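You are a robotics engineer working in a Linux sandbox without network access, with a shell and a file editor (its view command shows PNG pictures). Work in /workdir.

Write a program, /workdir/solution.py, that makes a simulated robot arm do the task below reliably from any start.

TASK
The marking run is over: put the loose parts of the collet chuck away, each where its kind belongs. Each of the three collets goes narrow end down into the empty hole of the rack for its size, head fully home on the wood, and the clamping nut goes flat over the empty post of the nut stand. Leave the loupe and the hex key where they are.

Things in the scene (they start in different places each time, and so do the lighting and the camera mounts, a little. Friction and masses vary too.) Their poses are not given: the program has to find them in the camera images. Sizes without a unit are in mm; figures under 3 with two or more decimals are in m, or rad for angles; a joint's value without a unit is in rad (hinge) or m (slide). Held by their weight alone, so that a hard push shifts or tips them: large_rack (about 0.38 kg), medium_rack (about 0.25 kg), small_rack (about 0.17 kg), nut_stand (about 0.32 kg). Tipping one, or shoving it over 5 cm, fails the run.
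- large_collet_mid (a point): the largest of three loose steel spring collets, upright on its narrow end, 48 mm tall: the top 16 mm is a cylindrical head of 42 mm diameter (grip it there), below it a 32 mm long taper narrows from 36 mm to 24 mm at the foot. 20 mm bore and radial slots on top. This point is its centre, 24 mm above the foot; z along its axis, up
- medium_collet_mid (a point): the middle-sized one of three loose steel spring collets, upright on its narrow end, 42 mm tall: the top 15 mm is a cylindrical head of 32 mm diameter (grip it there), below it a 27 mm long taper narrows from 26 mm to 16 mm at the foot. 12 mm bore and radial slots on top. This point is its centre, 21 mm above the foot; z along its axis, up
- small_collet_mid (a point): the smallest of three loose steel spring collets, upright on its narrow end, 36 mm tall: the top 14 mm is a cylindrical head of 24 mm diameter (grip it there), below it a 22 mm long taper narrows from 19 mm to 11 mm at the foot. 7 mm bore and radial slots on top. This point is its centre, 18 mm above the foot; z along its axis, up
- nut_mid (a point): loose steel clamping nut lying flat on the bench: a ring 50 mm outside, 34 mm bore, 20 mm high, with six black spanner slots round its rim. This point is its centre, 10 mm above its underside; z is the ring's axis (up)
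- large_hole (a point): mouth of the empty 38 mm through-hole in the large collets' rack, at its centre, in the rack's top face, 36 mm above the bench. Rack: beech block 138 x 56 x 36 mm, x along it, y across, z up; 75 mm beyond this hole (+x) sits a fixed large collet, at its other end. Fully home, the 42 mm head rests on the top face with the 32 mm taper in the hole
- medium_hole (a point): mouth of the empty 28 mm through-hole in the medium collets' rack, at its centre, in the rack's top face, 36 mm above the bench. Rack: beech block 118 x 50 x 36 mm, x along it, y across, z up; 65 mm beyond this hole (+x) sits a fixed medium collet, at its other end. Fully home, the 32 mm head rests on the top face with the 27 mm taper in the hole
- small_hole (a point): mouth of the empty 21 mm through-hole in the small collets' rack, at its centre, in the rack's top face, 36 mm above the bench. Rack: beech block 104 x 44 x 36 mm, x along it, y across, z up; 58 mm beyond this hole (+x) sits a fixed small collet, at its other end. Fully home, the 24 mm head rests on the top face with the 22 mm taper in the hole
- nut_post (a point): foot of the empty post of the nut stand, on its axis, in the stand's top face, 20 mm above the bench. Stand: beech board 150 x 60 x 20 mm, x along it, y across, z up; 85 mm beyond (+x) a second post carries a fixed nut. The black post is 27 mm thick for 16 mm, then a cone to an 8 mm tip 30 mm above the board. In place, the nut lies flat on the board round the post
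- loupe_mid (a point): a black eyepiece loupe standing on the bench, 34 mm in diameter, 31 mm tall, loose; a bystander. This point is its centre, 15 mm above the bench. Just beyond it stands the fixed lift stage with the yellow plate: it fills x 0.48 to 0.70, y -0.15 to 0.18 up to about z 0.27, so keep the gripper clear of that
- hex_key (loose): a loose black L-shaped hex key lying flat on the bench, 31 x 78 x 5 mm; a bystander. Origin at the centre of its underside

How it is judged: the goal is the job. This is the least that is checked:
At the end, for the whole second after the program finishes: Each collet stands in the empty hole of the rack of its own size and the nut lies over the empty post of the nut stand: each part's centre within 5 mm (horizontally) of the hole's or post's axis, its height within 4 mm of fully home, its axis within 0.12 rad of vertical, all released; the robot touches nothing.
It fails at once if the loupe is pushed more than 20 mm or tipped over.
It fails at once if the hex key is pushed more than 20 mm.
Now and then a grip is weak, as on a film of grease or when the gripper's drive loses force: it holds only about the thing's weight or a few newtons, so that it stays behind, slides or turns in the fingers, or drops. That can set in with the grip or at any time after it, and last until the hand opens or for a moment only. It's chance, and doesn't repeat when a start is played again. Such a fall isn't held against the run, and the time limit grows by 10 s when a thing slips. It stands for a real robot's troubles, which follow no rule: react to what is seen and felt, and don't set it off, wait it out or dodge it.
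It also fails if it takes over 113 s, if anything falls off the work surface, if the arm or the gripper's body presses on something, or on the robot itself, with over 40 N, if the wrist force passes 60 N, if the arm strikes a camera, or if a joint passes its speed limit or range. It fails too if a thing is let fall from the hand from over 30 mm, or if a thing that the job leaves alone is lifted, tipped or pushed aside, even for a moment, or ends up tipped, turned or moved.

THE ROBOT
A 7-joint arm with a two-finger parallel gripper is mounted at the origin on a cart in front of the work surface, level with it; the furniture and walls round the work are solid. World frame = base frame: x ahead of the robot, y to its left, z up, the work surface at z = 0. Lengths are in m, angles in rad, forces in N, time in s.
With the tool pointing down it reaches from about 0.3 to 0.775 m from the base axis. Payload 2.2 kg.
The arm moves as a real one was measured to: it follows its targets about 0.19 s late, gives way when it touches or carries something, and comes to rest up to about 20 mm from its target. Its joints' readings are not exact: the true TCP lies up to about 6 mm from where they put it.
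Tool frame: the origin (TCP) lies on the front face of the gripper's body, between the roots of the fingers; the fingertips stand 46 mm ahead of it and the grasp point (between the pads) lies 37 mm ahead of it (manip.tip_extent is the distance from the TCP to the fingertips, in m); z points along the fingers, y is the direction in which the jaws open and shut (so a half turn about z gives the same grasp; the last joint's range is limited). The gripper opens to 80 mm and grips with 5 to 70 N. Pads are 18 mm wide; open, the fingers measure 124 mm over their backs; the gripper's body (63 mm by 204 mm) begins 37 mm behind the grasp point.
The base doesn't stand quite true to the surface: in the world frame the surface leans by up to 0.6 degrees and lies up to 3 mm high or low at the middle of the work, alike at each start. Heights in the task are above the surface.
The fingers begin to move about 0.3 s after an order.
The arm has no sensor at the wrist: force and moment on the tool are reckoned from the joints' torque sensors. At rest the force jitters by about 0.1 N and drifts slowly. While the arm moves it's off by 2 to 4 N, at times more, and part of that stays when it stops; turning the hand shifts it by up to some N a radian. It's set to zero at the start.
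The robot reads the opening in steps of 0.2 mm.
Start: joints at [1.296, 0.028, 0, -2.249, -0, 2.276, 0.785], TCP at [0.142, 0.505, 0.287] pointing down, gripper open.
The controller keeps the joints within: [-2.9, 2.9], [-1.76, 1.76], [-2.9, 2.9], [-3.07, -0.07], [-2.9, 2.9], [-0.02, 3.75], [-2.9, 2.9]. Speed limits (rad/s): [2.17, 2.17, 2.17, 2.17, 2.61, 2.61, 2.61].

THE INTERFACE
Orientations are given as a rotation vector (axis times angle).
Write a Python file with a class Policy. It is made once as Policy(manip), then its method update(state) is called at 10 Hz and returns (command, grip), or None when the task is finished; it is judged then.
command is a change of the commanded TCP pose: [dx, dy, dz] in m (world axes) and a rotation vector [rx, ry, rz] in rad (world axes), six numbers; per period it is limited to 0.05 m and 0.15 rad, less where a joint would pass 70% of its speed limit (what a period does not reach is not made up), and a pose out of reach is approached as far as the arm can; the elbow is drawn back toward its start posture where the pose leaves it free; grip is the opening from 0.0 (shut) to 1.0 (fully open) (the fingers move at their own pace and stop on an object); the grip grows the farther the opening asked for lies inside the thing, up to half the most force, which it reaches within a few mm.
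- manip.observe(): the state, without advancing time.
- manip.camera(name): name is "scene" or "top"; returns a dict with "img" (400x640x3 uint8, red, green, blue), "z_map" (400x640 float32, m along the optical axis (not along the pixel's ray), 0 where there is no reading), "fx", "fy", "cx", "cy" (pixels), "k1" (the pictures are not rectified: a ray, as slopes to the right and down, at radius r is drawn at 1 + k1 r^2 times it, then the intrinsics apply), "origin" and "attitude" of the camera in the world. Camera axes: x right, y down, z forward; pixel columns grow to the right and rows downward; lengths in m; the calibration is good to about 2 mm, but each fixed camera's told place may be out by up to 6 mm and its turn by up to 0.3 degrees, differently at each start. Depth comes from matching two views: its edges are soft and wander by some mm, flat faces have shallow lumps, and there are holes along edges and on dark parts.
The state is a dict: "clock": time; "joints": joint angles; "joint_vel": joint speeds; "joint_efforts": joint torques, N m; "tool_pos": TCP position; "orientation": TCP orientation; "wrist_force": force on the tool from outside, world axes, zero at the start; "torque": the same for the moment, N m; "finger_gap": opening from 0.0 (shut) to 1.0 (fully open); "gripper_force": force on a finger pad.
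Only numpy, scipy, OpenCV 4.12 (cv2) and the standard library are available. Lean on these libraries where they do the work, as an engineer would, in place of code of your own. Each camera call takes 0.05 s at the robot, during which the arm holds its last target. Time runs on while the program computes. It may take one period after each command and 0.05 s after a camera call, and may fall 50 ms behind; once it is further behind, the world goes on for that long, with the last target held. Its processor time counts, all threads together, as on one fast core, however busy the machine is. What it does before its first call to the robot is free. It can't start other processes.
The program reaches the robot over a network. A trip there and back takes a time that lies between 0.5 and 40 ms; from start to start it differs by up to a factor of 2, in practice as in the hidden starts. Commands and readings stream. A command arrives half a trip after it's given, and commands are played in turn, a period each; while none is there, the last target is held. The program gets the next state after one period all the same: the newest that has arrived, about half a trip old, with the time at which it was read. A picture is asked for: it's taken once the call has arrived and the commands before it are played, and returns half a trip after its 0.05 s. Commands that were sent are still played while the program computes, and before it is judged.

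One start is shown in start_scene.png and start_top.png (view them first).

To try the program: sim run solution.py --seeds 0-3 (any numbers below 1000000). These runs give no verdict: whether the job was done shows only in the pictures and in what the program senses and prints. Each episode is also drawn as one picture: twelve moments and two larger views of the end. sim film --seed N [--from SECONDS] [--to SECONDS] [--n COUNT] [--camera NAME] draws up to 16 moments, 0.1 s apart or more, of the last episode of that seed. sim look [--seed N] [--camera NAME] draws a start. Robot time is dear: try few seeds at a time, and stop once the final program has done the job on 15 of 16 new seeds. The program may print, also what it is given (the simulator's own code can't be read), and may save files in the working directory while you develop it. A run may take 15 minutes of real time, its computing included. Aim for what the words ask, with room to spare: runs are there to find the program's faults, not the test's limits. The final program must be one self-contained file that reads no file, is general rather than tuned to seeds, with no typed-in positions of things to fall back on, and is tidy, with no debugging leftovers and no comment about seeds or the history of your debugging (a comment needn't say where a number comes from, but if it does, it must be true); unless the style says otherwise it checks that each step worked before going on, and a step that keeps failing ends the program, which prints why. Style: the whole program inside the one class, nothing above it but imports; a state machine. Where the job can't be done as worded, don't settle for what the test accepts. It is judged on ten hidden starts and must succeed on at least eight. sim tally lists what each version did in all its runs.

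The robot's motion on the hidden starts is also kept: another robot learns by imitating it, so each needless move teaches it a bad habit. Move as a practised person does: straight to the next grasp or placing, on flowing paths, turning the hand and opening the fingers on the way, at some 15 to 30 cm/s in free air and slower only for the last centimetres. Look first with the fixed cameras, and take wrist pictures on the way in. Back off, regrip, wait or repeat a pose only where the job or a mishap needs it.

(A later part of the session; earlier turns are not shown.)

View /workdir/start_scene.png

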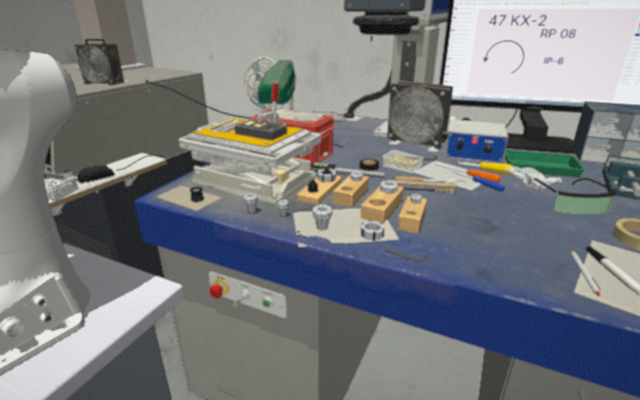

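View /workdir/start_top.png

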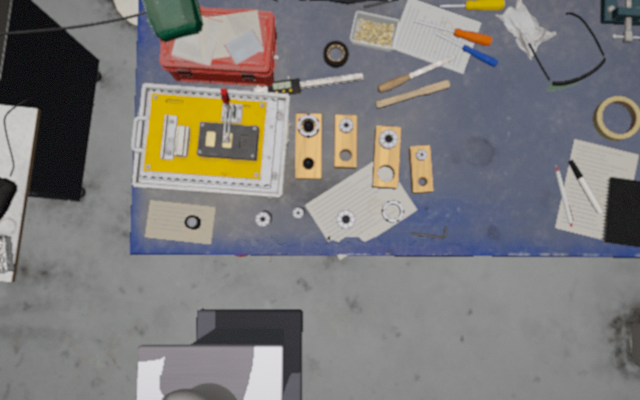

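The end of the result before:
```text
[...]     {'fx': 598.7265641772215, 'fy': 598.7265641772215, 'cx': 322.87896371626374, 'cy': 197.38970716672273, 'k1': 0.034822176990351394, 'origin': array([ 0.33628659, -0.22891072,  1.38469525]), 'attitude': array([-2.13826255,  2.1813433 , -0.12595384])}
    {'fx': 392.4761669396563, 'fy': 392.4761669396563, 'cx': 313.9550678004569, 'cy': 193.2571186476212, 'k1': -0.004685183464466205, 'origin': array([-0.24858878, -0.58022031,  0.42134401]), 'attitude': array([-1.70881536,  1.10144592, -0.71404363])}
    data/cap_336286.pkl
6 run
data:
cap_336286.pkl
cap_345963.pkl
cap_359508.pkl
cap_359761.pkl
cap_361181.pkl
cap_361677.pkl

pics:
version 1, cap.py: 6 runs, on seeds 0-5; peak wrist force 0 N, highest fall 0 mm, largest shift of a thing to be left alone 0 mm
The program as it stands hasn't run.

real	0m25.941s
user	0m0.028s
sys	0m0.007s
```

```bash
cd /workdir; cd data; i=0; for f in 359761 359508 345963 361181 361677 336286; do [ -f cap_$f.pkl ] && mv cap_$f.pkl s$i.pkl; i=$((i+1)); done; cd ..
cat > v.py <<'E'
import numpy as np,pickle,cv2
from scipy.spatial.transform import Rotation as R
def cloud(c,z):
    v,u=np.mgrid[:400,:640]
    d=np.stack([(u-c['cx'])/c['fx'],(v-c['cy'])/c['fy']],-1);r=d.copy()
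    for _ in range(5): r=d/(1+c['k1']*(r**2).sum(-1,keepdims=True))
    return (np.dstack([r,np.ones((400,640))])*z[...,None])@R.from_rotvec(c['attitude']).as_matrix().T+c['origin']
if __name__=='__main__':
  rows=[]
  for s in range(6):
    d=pickle.load(open(f'data/s{s}.pkl','rb'));c=d['top'][0]
    ims=np.array([x['img'] for x in d['top']],float); zs=np.array([x['z_map'] for x in d['top']])
    ok=(zs>0).all(0);print(ims.std(0).mean(),np.median(zs.std(0)[ok]),ok.mean(),(zs[0]>0).mean())
    z=zs.sum(0)/np.maximum((zs>0).sum(0),1)
    P=cloud(c,z);h=np.clip((P[...,2]+.01)/.07*255,0,255).astype('uint8');h=cv2.applyColorMap(h,cv2.COLORMAP_TURBO);h[z==0]=0
    sl=np.s_[90:270,160:480]
    rows.append(cv2.resize(np.hstack([ims.mean(0)[sl][...,::-1].astype('uint8'),h[sl]]),None,fx=3,fy=3,interpolation=cv2.INTER_CUBIC))
  cv2.imwrite('a.png',np.vstack(rows[:3]));cv2.imwrite('b.png',np.vstack(rows[3:]))
E
python3 v.py
```

View /workdir/a.png

View /workdir/b.png

```text
0.9593803771012956 0.0036717758 0.86696484375 0.935125
0.9850711823881061 0.0037733833 0.8616796875 0.93932421875
0.9877793630870458 0.0038192284 0.86694921875 0.93530078125
0.980037751809103 0.0037835122 0.86624609375 0.935359375
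0.9913883655343287 0.0036913243 0.85996484375 0.93590234375
1.0019302992289016 0.0038297772 0.8683828125 0.9382890625
```

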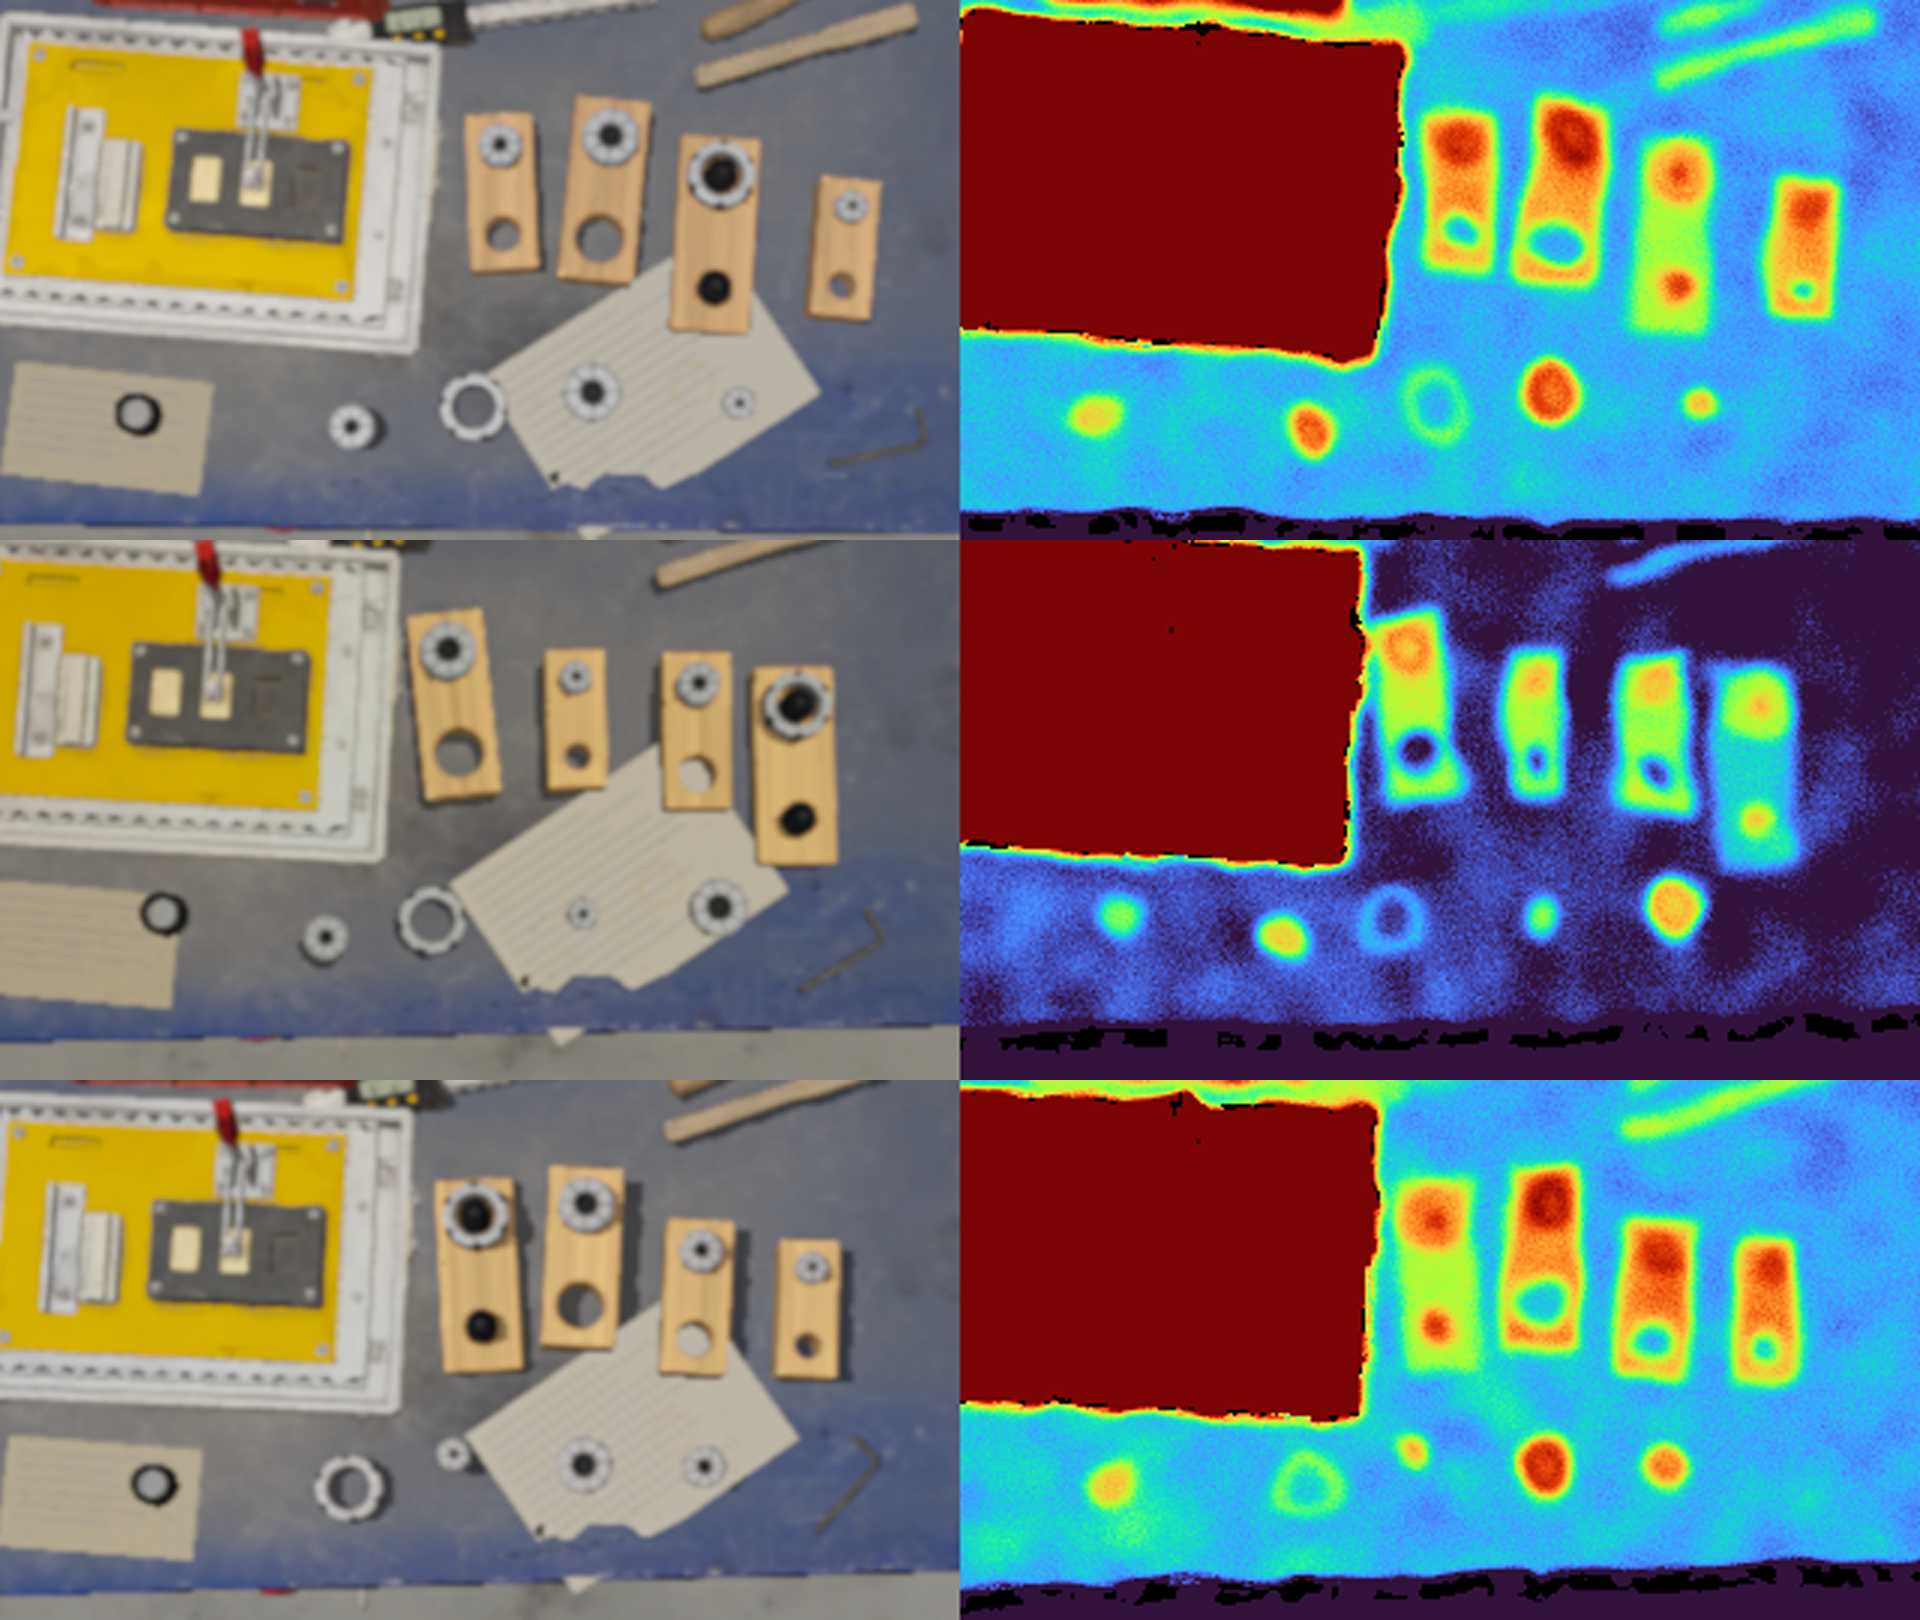

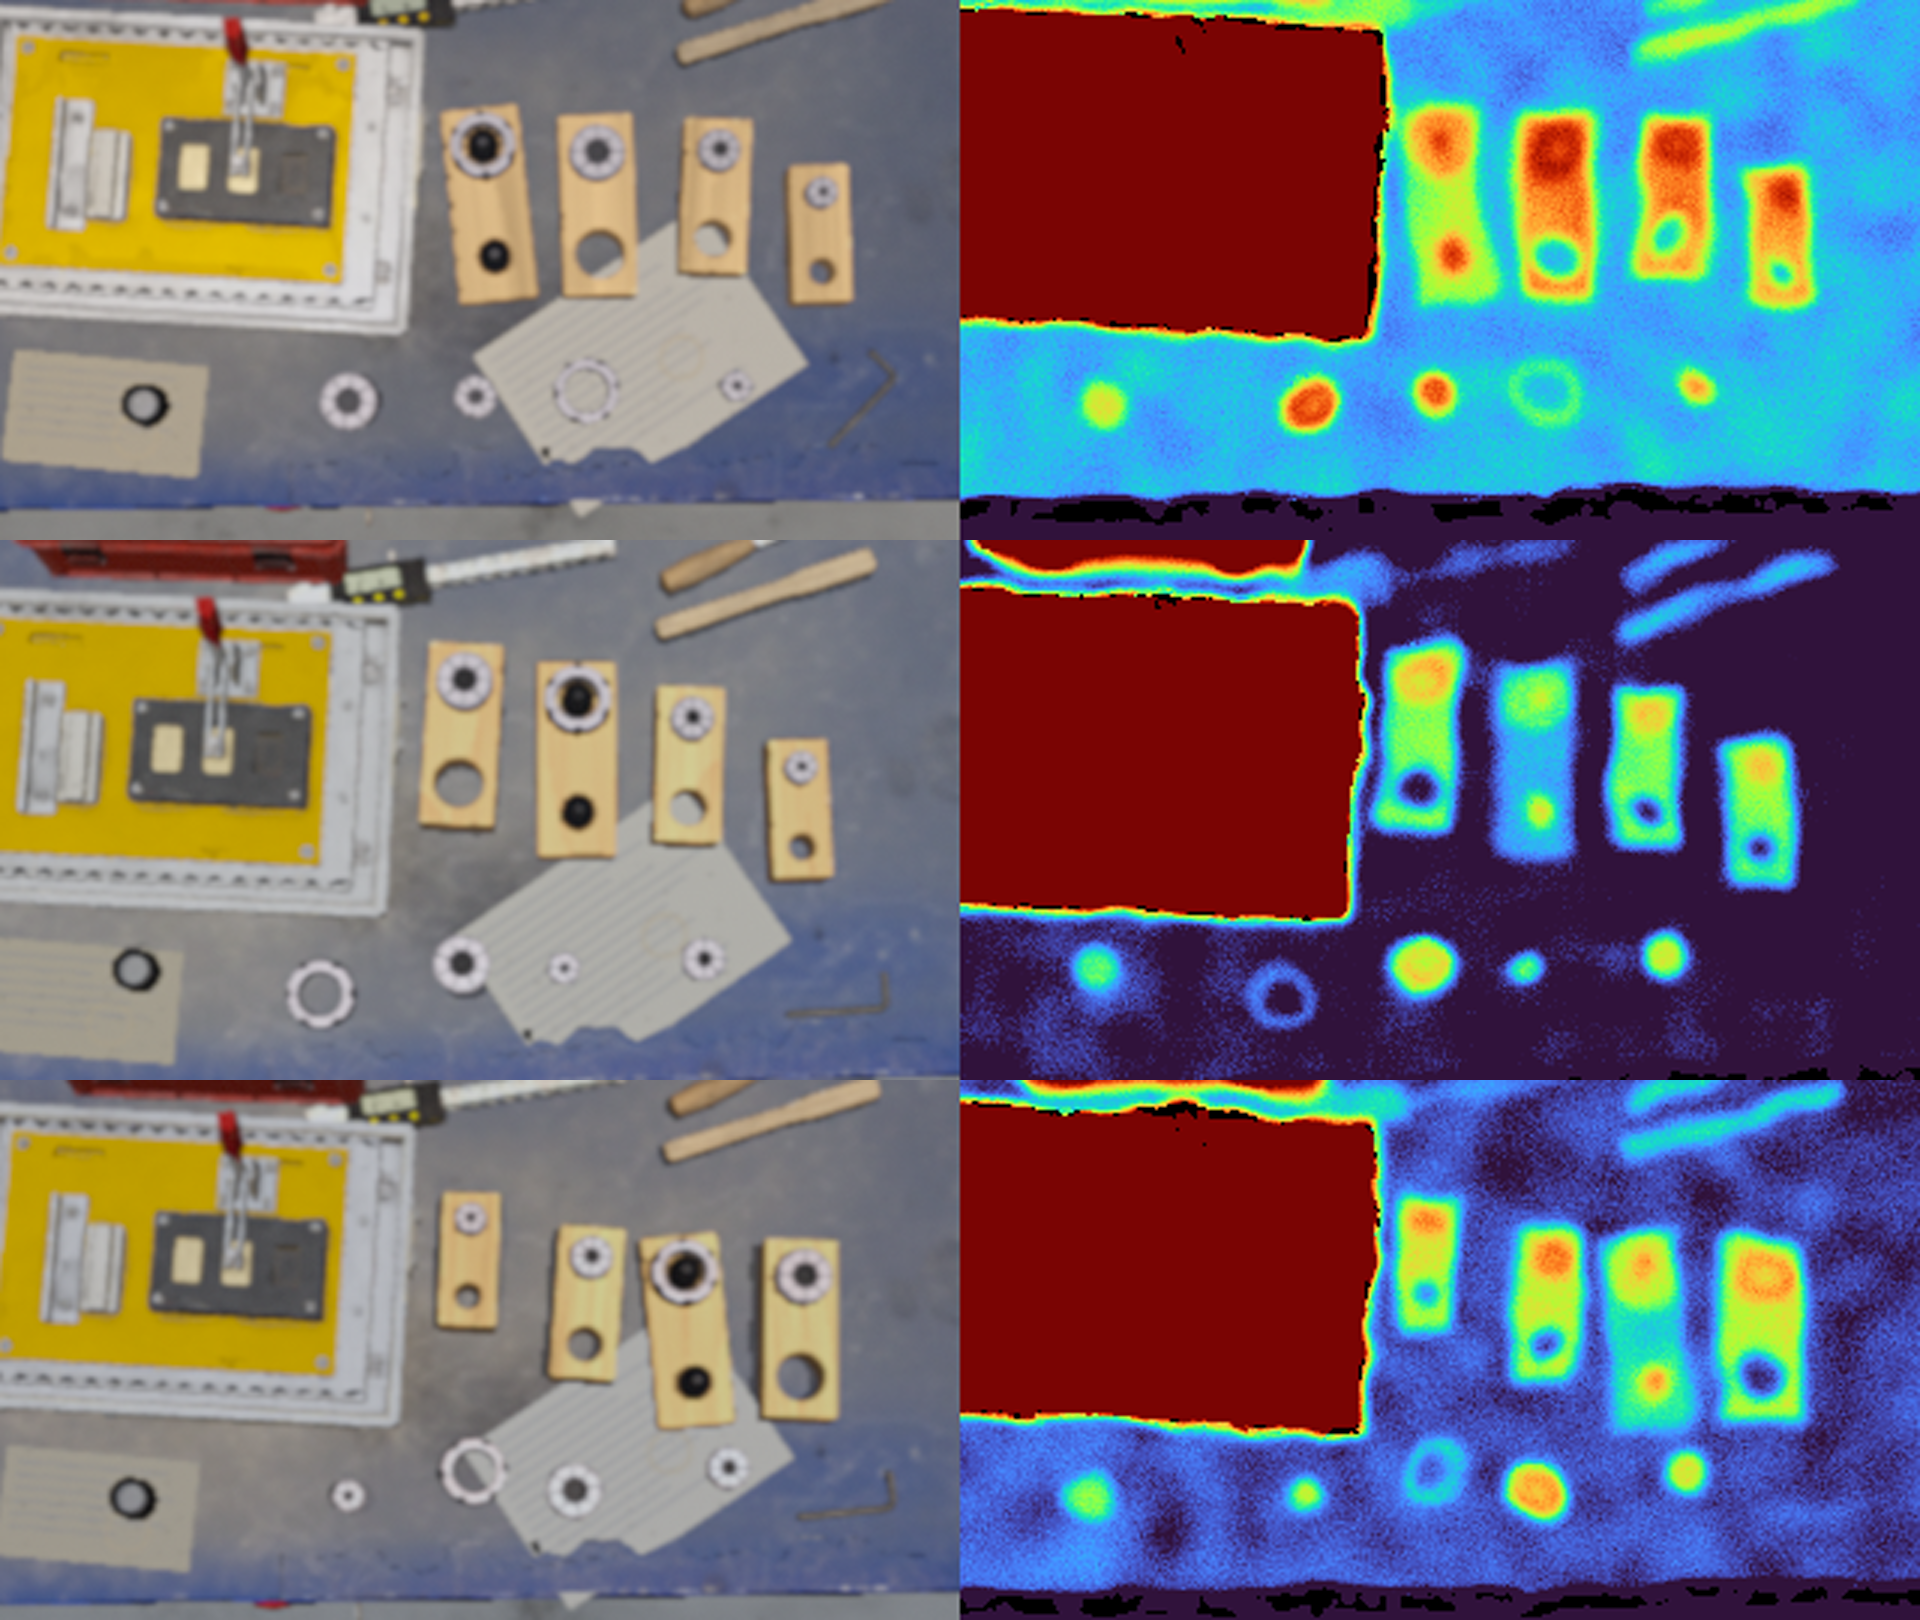

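```bash
cd /workdir; cat > exp1.py <<'E'
import numpy as np, pickle
from scipy.spatial.transform import Rotation as R
class Policy:
    def __init__(s, m):
        s.m=m; s.g=s.run(); s.log=[]; s.pics=[]
    def update(s, st):
        s.st=st
        return next(s.g,None)
    def go(s,p,T,hold=12,grip=.7,pic=True,via=None):
        a=s.c.copy();p=np.array(p,float);n=int(T*10)
        for i in range(1,n+hold+1):
            u=min(i/n,1);u=u**3*(10-15*u+6*u*u)
            c=a+(p-a)*u
            if via is not None: c=c+4*u*(1-u)*np.array(via)
            d=c-s.c;s.c=c
            s.log.append((c,s.st))
            yield [*d[:3],0,0,d[3]],grip
        if pic: s.snap()
    def snap(s):
        s.pics.append(dict(st=s.st,c=s.c,top=s.m.camera('top'),scene=s.m.camera('scene')))
    def run(s):
        s.c=np.r_[s.st['tool_pos'],1.296]
        s.snap();s.snap()
        yield from s.go([.41,-.3,.14,0],4,via=[.08,0,.06,0])
        yield from s.go([.41,-.3,.14,-.8],1.2)
        yield from s.go([.41,-.3,.14,-1.57],1.2)
        yield from s.go([.54,-.3,.14,-1.57],1.2)
        yield from s.go([.54,-.45,.14,-1.57],1.2)
        yield from s.go([.54,-.45,.14,0],2.2)
        yield from s.go([.41,-.42,.14,0],1.2)
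        yield from s.go([.41,-.12,.14,0],2)
        yield from s.go([.41,-.12,.11,0],1)
        for k in range(1,7): yield from s.go([.41-.001*k,-.12-.001*k,.11,0],.1,hold=5,pic=False)
        pickle.dump((s.log,s.pics),open('data/e1_%d.pkl'%int(s.pics[0]['top']['origin'][0]*1e6),'wb'))
E
sim run exp1.py --seeds 0-1; ls data pics
cat > t.py <<'E'
from v import *
np.set_printoptions(precision=1,suppress=True,linewidth=200)
log,pics=pickle.load(open('data/e1_359761.pkl','rb'))
for i,(c,st) in enumerate(log):
    if i%3==0:
        e=(R.from_rotvec(st['orientation'])*(R.from_euler('z',c[3])*R.from_euler('x',np.pi)).inv()).as_rotvec()
        print('%.2f'%st['clock'],c[:3]*1e3,(st['tool_pos']-c[:3])*1e3,e*1e3,st['wrist_force'],round(st['finger_gap']*80,1))
T=[cv2.resize(p['top']['img'][110:290,220:480,::-1],None,fx=2.4,fy=2.4,interpolation=cv2.INTER_CUBIC) for p in pics[2:]]
S=[cv2.resize(p['scene']['img'][90:270,200:460,::-1],None,fx=2.4,fy=2.4,interpolation=cv2.INTER_CUBIC) for p in pics[2:]]
cv2.imwrite('a.png',np.vstack([np.hstack(T[i:i+3]) for i in(0,3,6)]));cv2.imwrite('b.png',np.vstack([np.hstack(S[i:i+3]) for i in(0,3,6)]))
c=pics[0]['top'];P=cloud(c,c['z_map'])
for x in np.arange(.72,.44,-.02): print('%.2f'%x,[int(1e3*np.percentile(np.r_[0,P[(abs(P[...,0]-x)<.01)&(abs(P[...,1]-y)<.01)][:,2]],90)) for y in np.arange(.2,-.19,-.02)])
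E
python3 t.py
```

View /workdir/a.png

View /workdir/b.png

```text
seed 0: ran (32.77 s)
  peaks (forces smoothed over 0.04 s; joint_speed as a share of its limit): {'wrist_N': 0.9, 'joint_speed': 0.46}
seed 1: ran (32.73 s)
  peaks (forces smoothed over 0.04 s; joint_speed as a share of its limit): {'wrist_N': 0.89, 'joint_speed': 0.46}
seed 0 drawn, picture: /workdir/pics/film_8_0.png
seed 1 drawn, picture: /workdir/pics/film_8_1.png
2 run
data:
e1_359508.pkl
e1_359761.pkl
s0.pkl
s1.pkl
s2.pkl
s3.pkl
s4.pkl
s5.pkl

pics:
film_8_0.png
film_8_1.png
0.00 [142.5 505.1 285.6] [-0.1  0.1 -0. ] [-3.3  0.9  0.2] [0. 0. 0.] 80.0
0.62 [147.4 498.3 286.4] [-5.   6.9 -0.8] [-3.3  0.9 11.1] [ 0.  -0.2  0. ] 80.0
0.92 [165.7 472.6 289. ] [-19.9  30.6  -4.7] [-6.   1.7 45.3] [-0.6  0.6  0.2] 58.6
1.22 [199.8 421.9 292.8] [-35.4  63.  -11.1] [-16.5   6.1  82. ] [ 0.   1.5 -1. ] 56.0
1.52 [246.1 346.  294.9] [-45.7  92.   -8.4] [-17.2  12.9 108.9] [-0.7  1.5 -0.1] 56.0
1.82 [296.7 249.6 291.4] [-46.1 113.   -1.3] [-18.2  13.5 142.3] [ 0.9  0.9 -0.8] 56.0
2.12 [343.  140.3 279.1] [-39.1 123.    9.1] [-17.3  15.7 165.3] [ 0.4  0.7 -0.9] 56.0
2.42 [378.4  27.6 257.1] [-29.9 122.1  21.6] [-12.6  22.7 173. ] [ 2.  -0.  -0.2] 56.0
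2.72 [400.2 -78.4 227.9] [-22.4 114.6  34.9] [ 10.4  10.6 163.9] [ 2.6 -0.1 -0.5] 56.0
3.02 [ 410.  -168.7  196.5] [-19.2 101.   37.9] [ 17.   -5.1 144.7] [ 3.  -2.  -0.8] 56.0
3.32 [ 412.1 -236.4  168.9] [-11.4  81.1  36.3] [ 25.  -11.3 104.6] [ 2.9 -2.3  0.2] 56.0
3.62 [ 411.2 -278.6  150.1] [-7.4 52.1 27.4] [12.2 -5.3 60.2] [ 3.4 -4.5 -1.3] 56.0
3.92 [ 410.2 -297.   141.4] [-6.1 26.  14.2] [ 0.9  8.8 21.8] [ 3.3 -2.8 -0.5] 56.0
4.22 [ 410. -300.  140.] [-5.6  8.6  3.9] [-2.  16.8 -4.4] [ 4.3 -2.9 -0.3] 56.0
4.52 [ 410. -300.  140.] [-4.   4.8  0.9] [  5.   10.9 -11.8] [ 3.1 -4.  -0.5] 56.0
4.82 [ 410. -300.  140.] [-3.2  4.5 -0.7] [ 9.6  7.2 -5.9] [ 2.9 -4.  -0.3] 56.0
5.12 [ 410. -300.  140.] [-3.3  3.3 -2.1] [10.4  7.7  6.4] [ 2.7 -3.9 -0.2] 56.0
5.42 [ 410. -300.  140.] [-3.1  2.6 -3.3] [10.7  8.6 12.5] [ 2.8 -4.   0.1] 56.0
5.89 [ 410. -300.  140.] [-2.7  2.1 -4.2] [11.4  8.7 94.4] [ 3.  -4.2 -0.1] 56.0
6.19 [ 410. -300.  140.] [-2.5  2.  -4.5] [ 12.5   7.4 329.4] [ 3.8 -4.5 -0.2] 56.0
6.49 [ 410. -300.  140.] [-2.4  1.9 -4.4] [ 12.4   6.9 360.9] [ 3.  -5.4  0.6] 56.0
6.79 [ 410. -300.  140.] [-2.9  1.2 -4.3] [ 10.9   8.4 137.9] [ 1.7 -6.5 -0.4] 56.0
7.09 [ 410. -300.  140.] [-2.9  1.1 -4.3] [10.4  9.  25.7] [ 1.5 -6.8 -0.5] 56.0
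7.39 [ 410. -300.  140.] [-2.3  2.1 -4.7] [10.3 10.2 14.1] [ 2.2 -7.5 -0.5] 56.0
7.69 [ 410. -300.  140.] [-2.3  2.  -5.4] [10.3 11.1 13.2] [ 3.1 -7.2 -0.6] 56.0
7.99 [ 410. -300.  140.] [-2.1  1.7 -5.9] [10.5 11.4 13.1] [ 3.1 -7.3 -0.6] 56.0
8.46 [ 410. -300.  140.] [-1.9  1.4 -6.4] [11.6 10.9 91.5] [ 3.  -7.2 -0. ] 56.0
8.76 [ 410. -300.  140.] [-1.9  1.4 -6.5] [ 13.    9.3 318.1] [ 2.7 -7.5 -0.5] 56.0
9.06 [ 410. -300.  140.] [-1.9  1.3 -6.4] [ 13.    9.1 349.3] [-0.3 -8.9 -0.4] 56.0
9.36 [ 410. -300.  140.] [-2.6 -0.  -6. ] [  8.2  12.3 135.8] [ 1.  -8.1 -0.6] 56.0
9.66 [ 410. -300.  140.] [-2.4  0.2 -5.9] [ 7.2 12.9 29.1] [ -1.1 -10.2  -0.7] 56.0
9.96 [ 410. -300.  140.] [-2.3  0.4 -5.9] [ 7.2 12.9 16.6] [ -1.  -10.9   0. ] 56.0
10.26 [ 410. -300.  140.] [-1.6  1.7 -6.4] [10.4 11.8 13.8] [ -1.  -10.4  -0. ] 56.0
10.56 [ 410. -300.  140.] [-2.   1.5 -7. ] [11.6 12.8 13.1] [-1.  -9.9  0.2] 56.0
11.03 [ 423.5 -300.   140. ] [-15.3   1.4  -7.2] [12.4 13.  12.9] [-0.9 -9.9  0.2] 56.0
11.32 [ 475. -300.  140.] [-56.5   2.7  -2.4] [ 4.9  0.2 12.9] [ -3.4 -10.1  -2.1] 56.0
11.62 [ 526.5 -300.   140. ] [-64.3   4.    4.6] [ -2.3 -19.2  13. ] [-2.7 -9.2 -0.1] 56.0
11.93 [ 540. -300.  140.] [-25.4   3.7   2.7] [  0.1 -19.6  13.5] [-0.4 -9.  -0.2] 56.0
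12.22 [ 540. -300.  140.] [-5.4  1.6 -1.8] [ -0.1 -16.4  13.4] [-1.5 -8.9 -0.7] 56.0
12.53 [ 540. -300.  140.] [-4.2  1.1 -2. ] [ -2.1 -14.4  13.4] [-2.  -8.5 -0.3] 56.0
12.82 [ 540. -300.  140.] [-3.7  1.9 -2. ] [ -3.5 -13.5  14. ] [-1.3 -8.5 -0.3] 56.0
13.12 [ 540. -300.  140.] [-3.3  2.6 -2. ] [ -4.7 -12.7  14.6] [-1.1 -9.1 -0.1] 56.0
13.59 [ 540.  -315.5  140. ] [-3.4 18.  -2.1] [ -4.7 -12.5  14.6] [-1.4 -9.1 -0.1] 56.0
13.89 [ 540. -375.  140.] [-3.9 65.8 -0.4] [ -7.1 -11.3   2.4] [-1.2 -6.3  0. ] 56.0
14.19 [ 540.  -434.5  140. ] [-5.7 71.9  2.2] [-10.8  -9.3 -20. ] [-0.9 -9.  -0.2] 56.0
14.49 [ 540. -450.  140.] [-8.1 24.4  1.3] [-12.8  -6.5 -23.2] [-0.9 -9.4 -0.2] 56.0
14.79 [ 540. -450.  140.] [-4.9  3.4 -2.2] [-13.7  -5.1 -23.4] [-1.3 -8.9 -0.9] 56.0
15.09 [ 540. -450.  140.] [-2.   4.  -2.4] [-12.   -6.5 -20.5] [-1.8 -9.5 -0.3] 56.0
15.39 [ 540. -450.  140.] [-1.7  4.2 -2.2] [-12.4  -6.1 -18.5] [-2.  -9.9 -0.5] 56.0
15.69 [ 540. -450.  140.] [-1.8  4.1 -2.3] [-12.2  -6.1 -17. ] [ -1.7 -10.   -0.7] 56.0
16.16 [ 540. -450.  140.] [-1.9  4.1 -2.3] [-11.8  -6.5 -47.5] [-1.6 -9.5 -0.7] 56.0
16.46 [ 540. -450.  140.] [-1.5  4.5 -2.4] [ -12.9   -6.  -190.8] [-1.2 -9.7 -0.5] 56.0
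16.76 [ 540. -450.  140.] [-1.4  4.6 -2.6] [ -13.1   -6.3 -353.7] [-0.9 -8.8 -1.3] 56.0
17.06 [ 540. -450.  140.] [-1.5  4.4 -2.4] [ -13.    -7.3 -443.8] [ 1.2 -8.1  0.2] 56.0
17.36 [ 540. -450.  140.] [-1.6  4.3 -2.3] [ -12.1   -8.1 -416.6] [ 1.9 -8.1 -0.7] 56.0
17.66 [ 540. -450.  140.] [-1.6  4.1 -2.2] [ -10.9   -8.9 -284.8] [ 1.7 -6.6 -1.3] 56.0
17.96 [ 540. -450.  140.] [-1.4  4.  -2.1] [  -9.9   -9.6 -119.1] [ 3.5 -4.9 -0.2] 56.0
18.26 [ 540. -450.  140.] [-1.4  3.9 -2. ] [-10.3  -9.4 -32.3] [ 3.1 -4.5 -0.5] 56.0
18.56 [ 540. -450.  140.] [-1.8  3.4 -2. ] [-10.8  -8.9 -18.3] [ 3.5 -4.7 -0.1] 56.0
18.86 [ 540. -450.  140.] [-3.1  1.8 -2.5] [-12.4  -6.3 -16.4] [ 3.6 -4.  -0.5] 56.0
19.16 [ 540. -450.  140.] [-2.6  2.1 -2.9] [-12.1  -5.4 -15.9] [ 3.9 -4.4 -0.6] 56.0
19.62 [ 535.4 -448.9  140. ] [ 2.2  0.9 -3.2] [-12.2  -4.4 -15.6] [ 4.1 -4.  -0.5] 56.0
19.93 [ 494.9 -439.6  140. ] [41.2 -9.7 -3.7] [-11.2  -3.6 -15.6] [ 4.7 -3.9  0.4] 56.0
20.23 [ 437.3 -426.3  140. ] [ 72.5 -20.8 -11.4] [ -4.7  13.1 -13.1] [ 4.6 -4.8 -1.1] 56.0
20.52 [ 410.7 -420.2  140. ] [ 43.3 -17.5 -11.1] [ -1.5  18.  -13.5] [ 5.  -5.2 -0.5] 56.0
20.82 [ 410. -420.  140.] [ 8.8 -6.4 -7.7] [  1.1  20.1 -13.9] [ 3.4 -4.7  0.3] 56.0
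21.12 [ 410. -420.  140.] [ 5.1 -2.6 -6.6] [  2.2  18.5 -13.2] [ 3.5 -4.8 -0.6] 56.0
21.43 [ 410. -420.  140.] [ 4.8 -2.7 -6.8] [  3.4  17.2 -13.4] [ 3.9 -4.1 -0.3] 56.0
21.73 [ 410. -420.  140.] [ 4.3 -3.2 -6.8] [  4.2  16.4 -13.8] [ 4.  -3.9 -0.7] 56.0
22.20 [ 410.  -417.4  140. ] [ 3.7 -6.3 -6.8] [  5.2  15.6 -14.3] [ 4.  -3.5 -0.5] 56.0
22.50 [ 410.  -388.9  140. ] [  4.  -32.8  -7.4] [  5.6  15.1 -12.9] [ 4.  -4.3 -0.4] 56.0
22.80 [ 410.  -324.8  140. ] [  5.5 -73.8  -9.3] [ 8.8 13.3 10.6] [ 4.1 -3.9 -0.3] 56.0
23.10 [ 410.  -242.1  140. ] [  8.5 -96.5 -10.5] [ 9.9 15.4 20.7] [ 3.6 -5.4 -0.3] 56.0
23.40 [ 410.  -168.9  140. ] [ 10.9 -83.9  -9.7] [14.1 15.7 20.5] [ 4.  -4.8 -0.7] 56.0
23.70 [ 410. -128.  140.] [  8.7 -47.5  -7.9] [14.6 16.9 19.8] [ 3.2 -4.4  0.1] 56.0
24.00 [ 410. -120.  140.] [  5.2 -12.2  -6.2] [11.7 17.5 19.1] [ 3.3 -4.6 -1.4] 56.0
24.30 [ 410. -120.  140.] [ 3.6 -2.9 -5.5] [ 9.8 17.2 18.9] [ 4.7 -5.5 -0.8] 56.0
24.60 [ 410. -120.  140.] [ 3.6 -2.6 -5.5] [ 9.2 17.3 19.6] [ 4.6 -5.3 -0.4] 56.0
24.90 [ 410. -120.  140.] [ 3.6 -2.7 -5.6] [ 7.7 17.8 20.2] [ 4.1 -5.3 -0.4] 56.0
25.20 [ 410. -120.  140.] [ 3.6 -2.8 -5.6] [ 6.2 18.3 20.7] [ 4.1 -5.1 -0.7] 56.0
25.67 [ 410.  -120.   135.1] [ 3.6 -2.8 -0.8] [ 4.7 18.7 21.3] [ 4.3 -5.1 -0.5] 56.0
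25.97 [ 410.  -120.   119.5] [ 2.5 -2.7 13.9] [ 2.6 15.3 21.3] [ 4.3 -5.2  0.6] 56.0
26.27 [ 410.  -120.   110.3] [-0.2 -1.8 14.5] [ 2.   9.7 20.8] [ 3.4 -4.6 -0.3] 56.0
26.57 [ 410. -120.  110.] [-2.1 -1.2  2.3] [ 4.6 11.8 19.8] [ 3.  -4.6  0.1] 56.0
26.87 [ 410. -120.  110.] [-2.3 -1.1  1. ] [ 3.8 12.  20.2] [ 2.9 -5.1 -0.2] 56.0
27.17 [ 410. -120.  110.] [-2.2 -1.2  1. ] [ 2.8 12.2 20.7] [ 3.1 -4.9 -0.3] 56.0
27.47 [ 410. -120.  110.] [-2.3 -1.2  1. ] [ 2.  12.5 21.1] [ 3.2 -4.8 -0.2] 56.0
27.93 [ 409. -121.  110.] [-1.2 -0.2  0.9] [ 1.2 12.7 21. ] [ 2.9 -4.7 -0.1] 56.0
28.23 [ 409. -121.  110.] [-1.6 -1.2  0.9] [ 0.9 12.8 18. ] [ 3.2 -4.3 -0.7] 56.0
28.53 [ 408. -122.  110.] [-0.6 -0.2  0.9] [ 0.9 12.9 16.9] [ 3.5 -4.2 -0.4] 56.0
28.83 [ 408. -122.  110.] [-0.8 -1.1  0.9] [ 0.6 13.  13.9] [ 3.6 -3.1 -0.7] 56.0
29.13 [ 407. -123.  110.] [ 0.2 -0.1  0.9] [ 0.6 13.  13. ] [ 3.3 -3.6 -0.3] 56.0
29.43 [ 407. -123.  110.] [-0.1 -1.   0.9] [ 0.3 13.1 10.2] [ 3.6 -3.6 -0.6] 56.0
29.73 [ 406. -124.  110.] [ 0.9 -0.1  0.9] [ 0.3 13.2  9.4] [ 3.8 -3.5 -0.8] 56.0
30.03 [ 406. -124.  110.] [ 0.6 -1.   0.9] [-0.  13.3  6.9] [ 3.7 -3.4 -0.7] 56.0
30.33 [ 405. -125.  110.] [ 1.6 -0.1  0.9] [-0.  13.3  6.1] [ 3.7 -3.4 -0.4] 56.0
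30.63 [ 405. -125.  110.] [ 1.3 -0.9  0.9] [-0.3 13.4  3.8] [ 4.  -3.6 -0.3] 56.0
30.93 [ 404. -126.  110.] [ 2.2 -0.1  0.9] [-0.3 13.4  3.1] [ 4.1 -3.4 -0.1] 56.0
31.23 [ 404. -126.  110.] [ 1.6 -0.8  0.7] [-0.4 14.1  0.9] [ 4.6 -3.4 -0.2] 56.0
0.72 [0, 5, 19, 106, 120, 119, 109, 105, 103, 104, 90, 0, 77, 83, 83, 68, 37, 45, 42, 33]
0.70 [0, -1, 15, 108, 133, 143, 142, 140, 137, 139, 136, 136, 141, 142, 133, 125, 115, 117, 116, 40]
0.68 [-4, -1, 0, 108, 133, 149, 148, 147, 144, 145, 146, 148, 160, 195, 148, 144, 142, 139, 131, 113]
0.66 [0, 0, 36, 116, 137, 149, 148, 147, 147, 145, 147, 149, 166, 241, 153, 148, 150, 145, 130, 109]
0.64 [0, 0, 0, 133, 142, 151, 150, 151, 151, 150, 152, 149, 171, 190, 151, 148, 149, 144, 122, 66]
0.62 [0, 0, 0, 133, 142, 149, 154, 156, 163, 153, 165, 167, 169, 174, 168, 166, 155, 141, 123, 76]
0.60 [0, 15, 87, 130, 143, 149, 154, 156, 165, 159, 170, 173, 177, 188, 171, 171, 167, 139, 126, 105]
0.58 [-4, 17, 84, 131, 143, 148, 152, 158, 164, 157, 169, 174, 177, 185, 170, 171, 167, 142, 124, 21]
0.56 [-17, 42, 101, 128, 143, 148, 150, 154, 162, 155, 168, 170, 174, 176, 173, 171, 158, 143, 121, 12]
0.54 [-14, 43, 106, 127, 146, 151, 149, 151, 150, 148, 149, 150, 151, 154, 152, 152, 148, 140, 122, 9]
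0.52 [-13, 30, 102, 127, 146, 149, 145, 146, 145, 145, 146, 147, 148, 146, 149, 151, 149, 140, 124, 7]
0.50 [-28, 13, 42, 122, 126, 125, 126, 129, 133, 133, 139, 140, 141, 141, 144, 146, 145, 137, 122, 7]
0.48 [-7, 7, 13, 11, 11, 12, 12, 14, 30, 27, 26, 47, 113, 48, 95, 121, 125, 122, 103, 11]
0.46 [0, 3, 10, 12, 13, 13, 11, 16, 14, 11, 9, 13, 14, 11, 8, 11, 14, 12, 8, 18]
```

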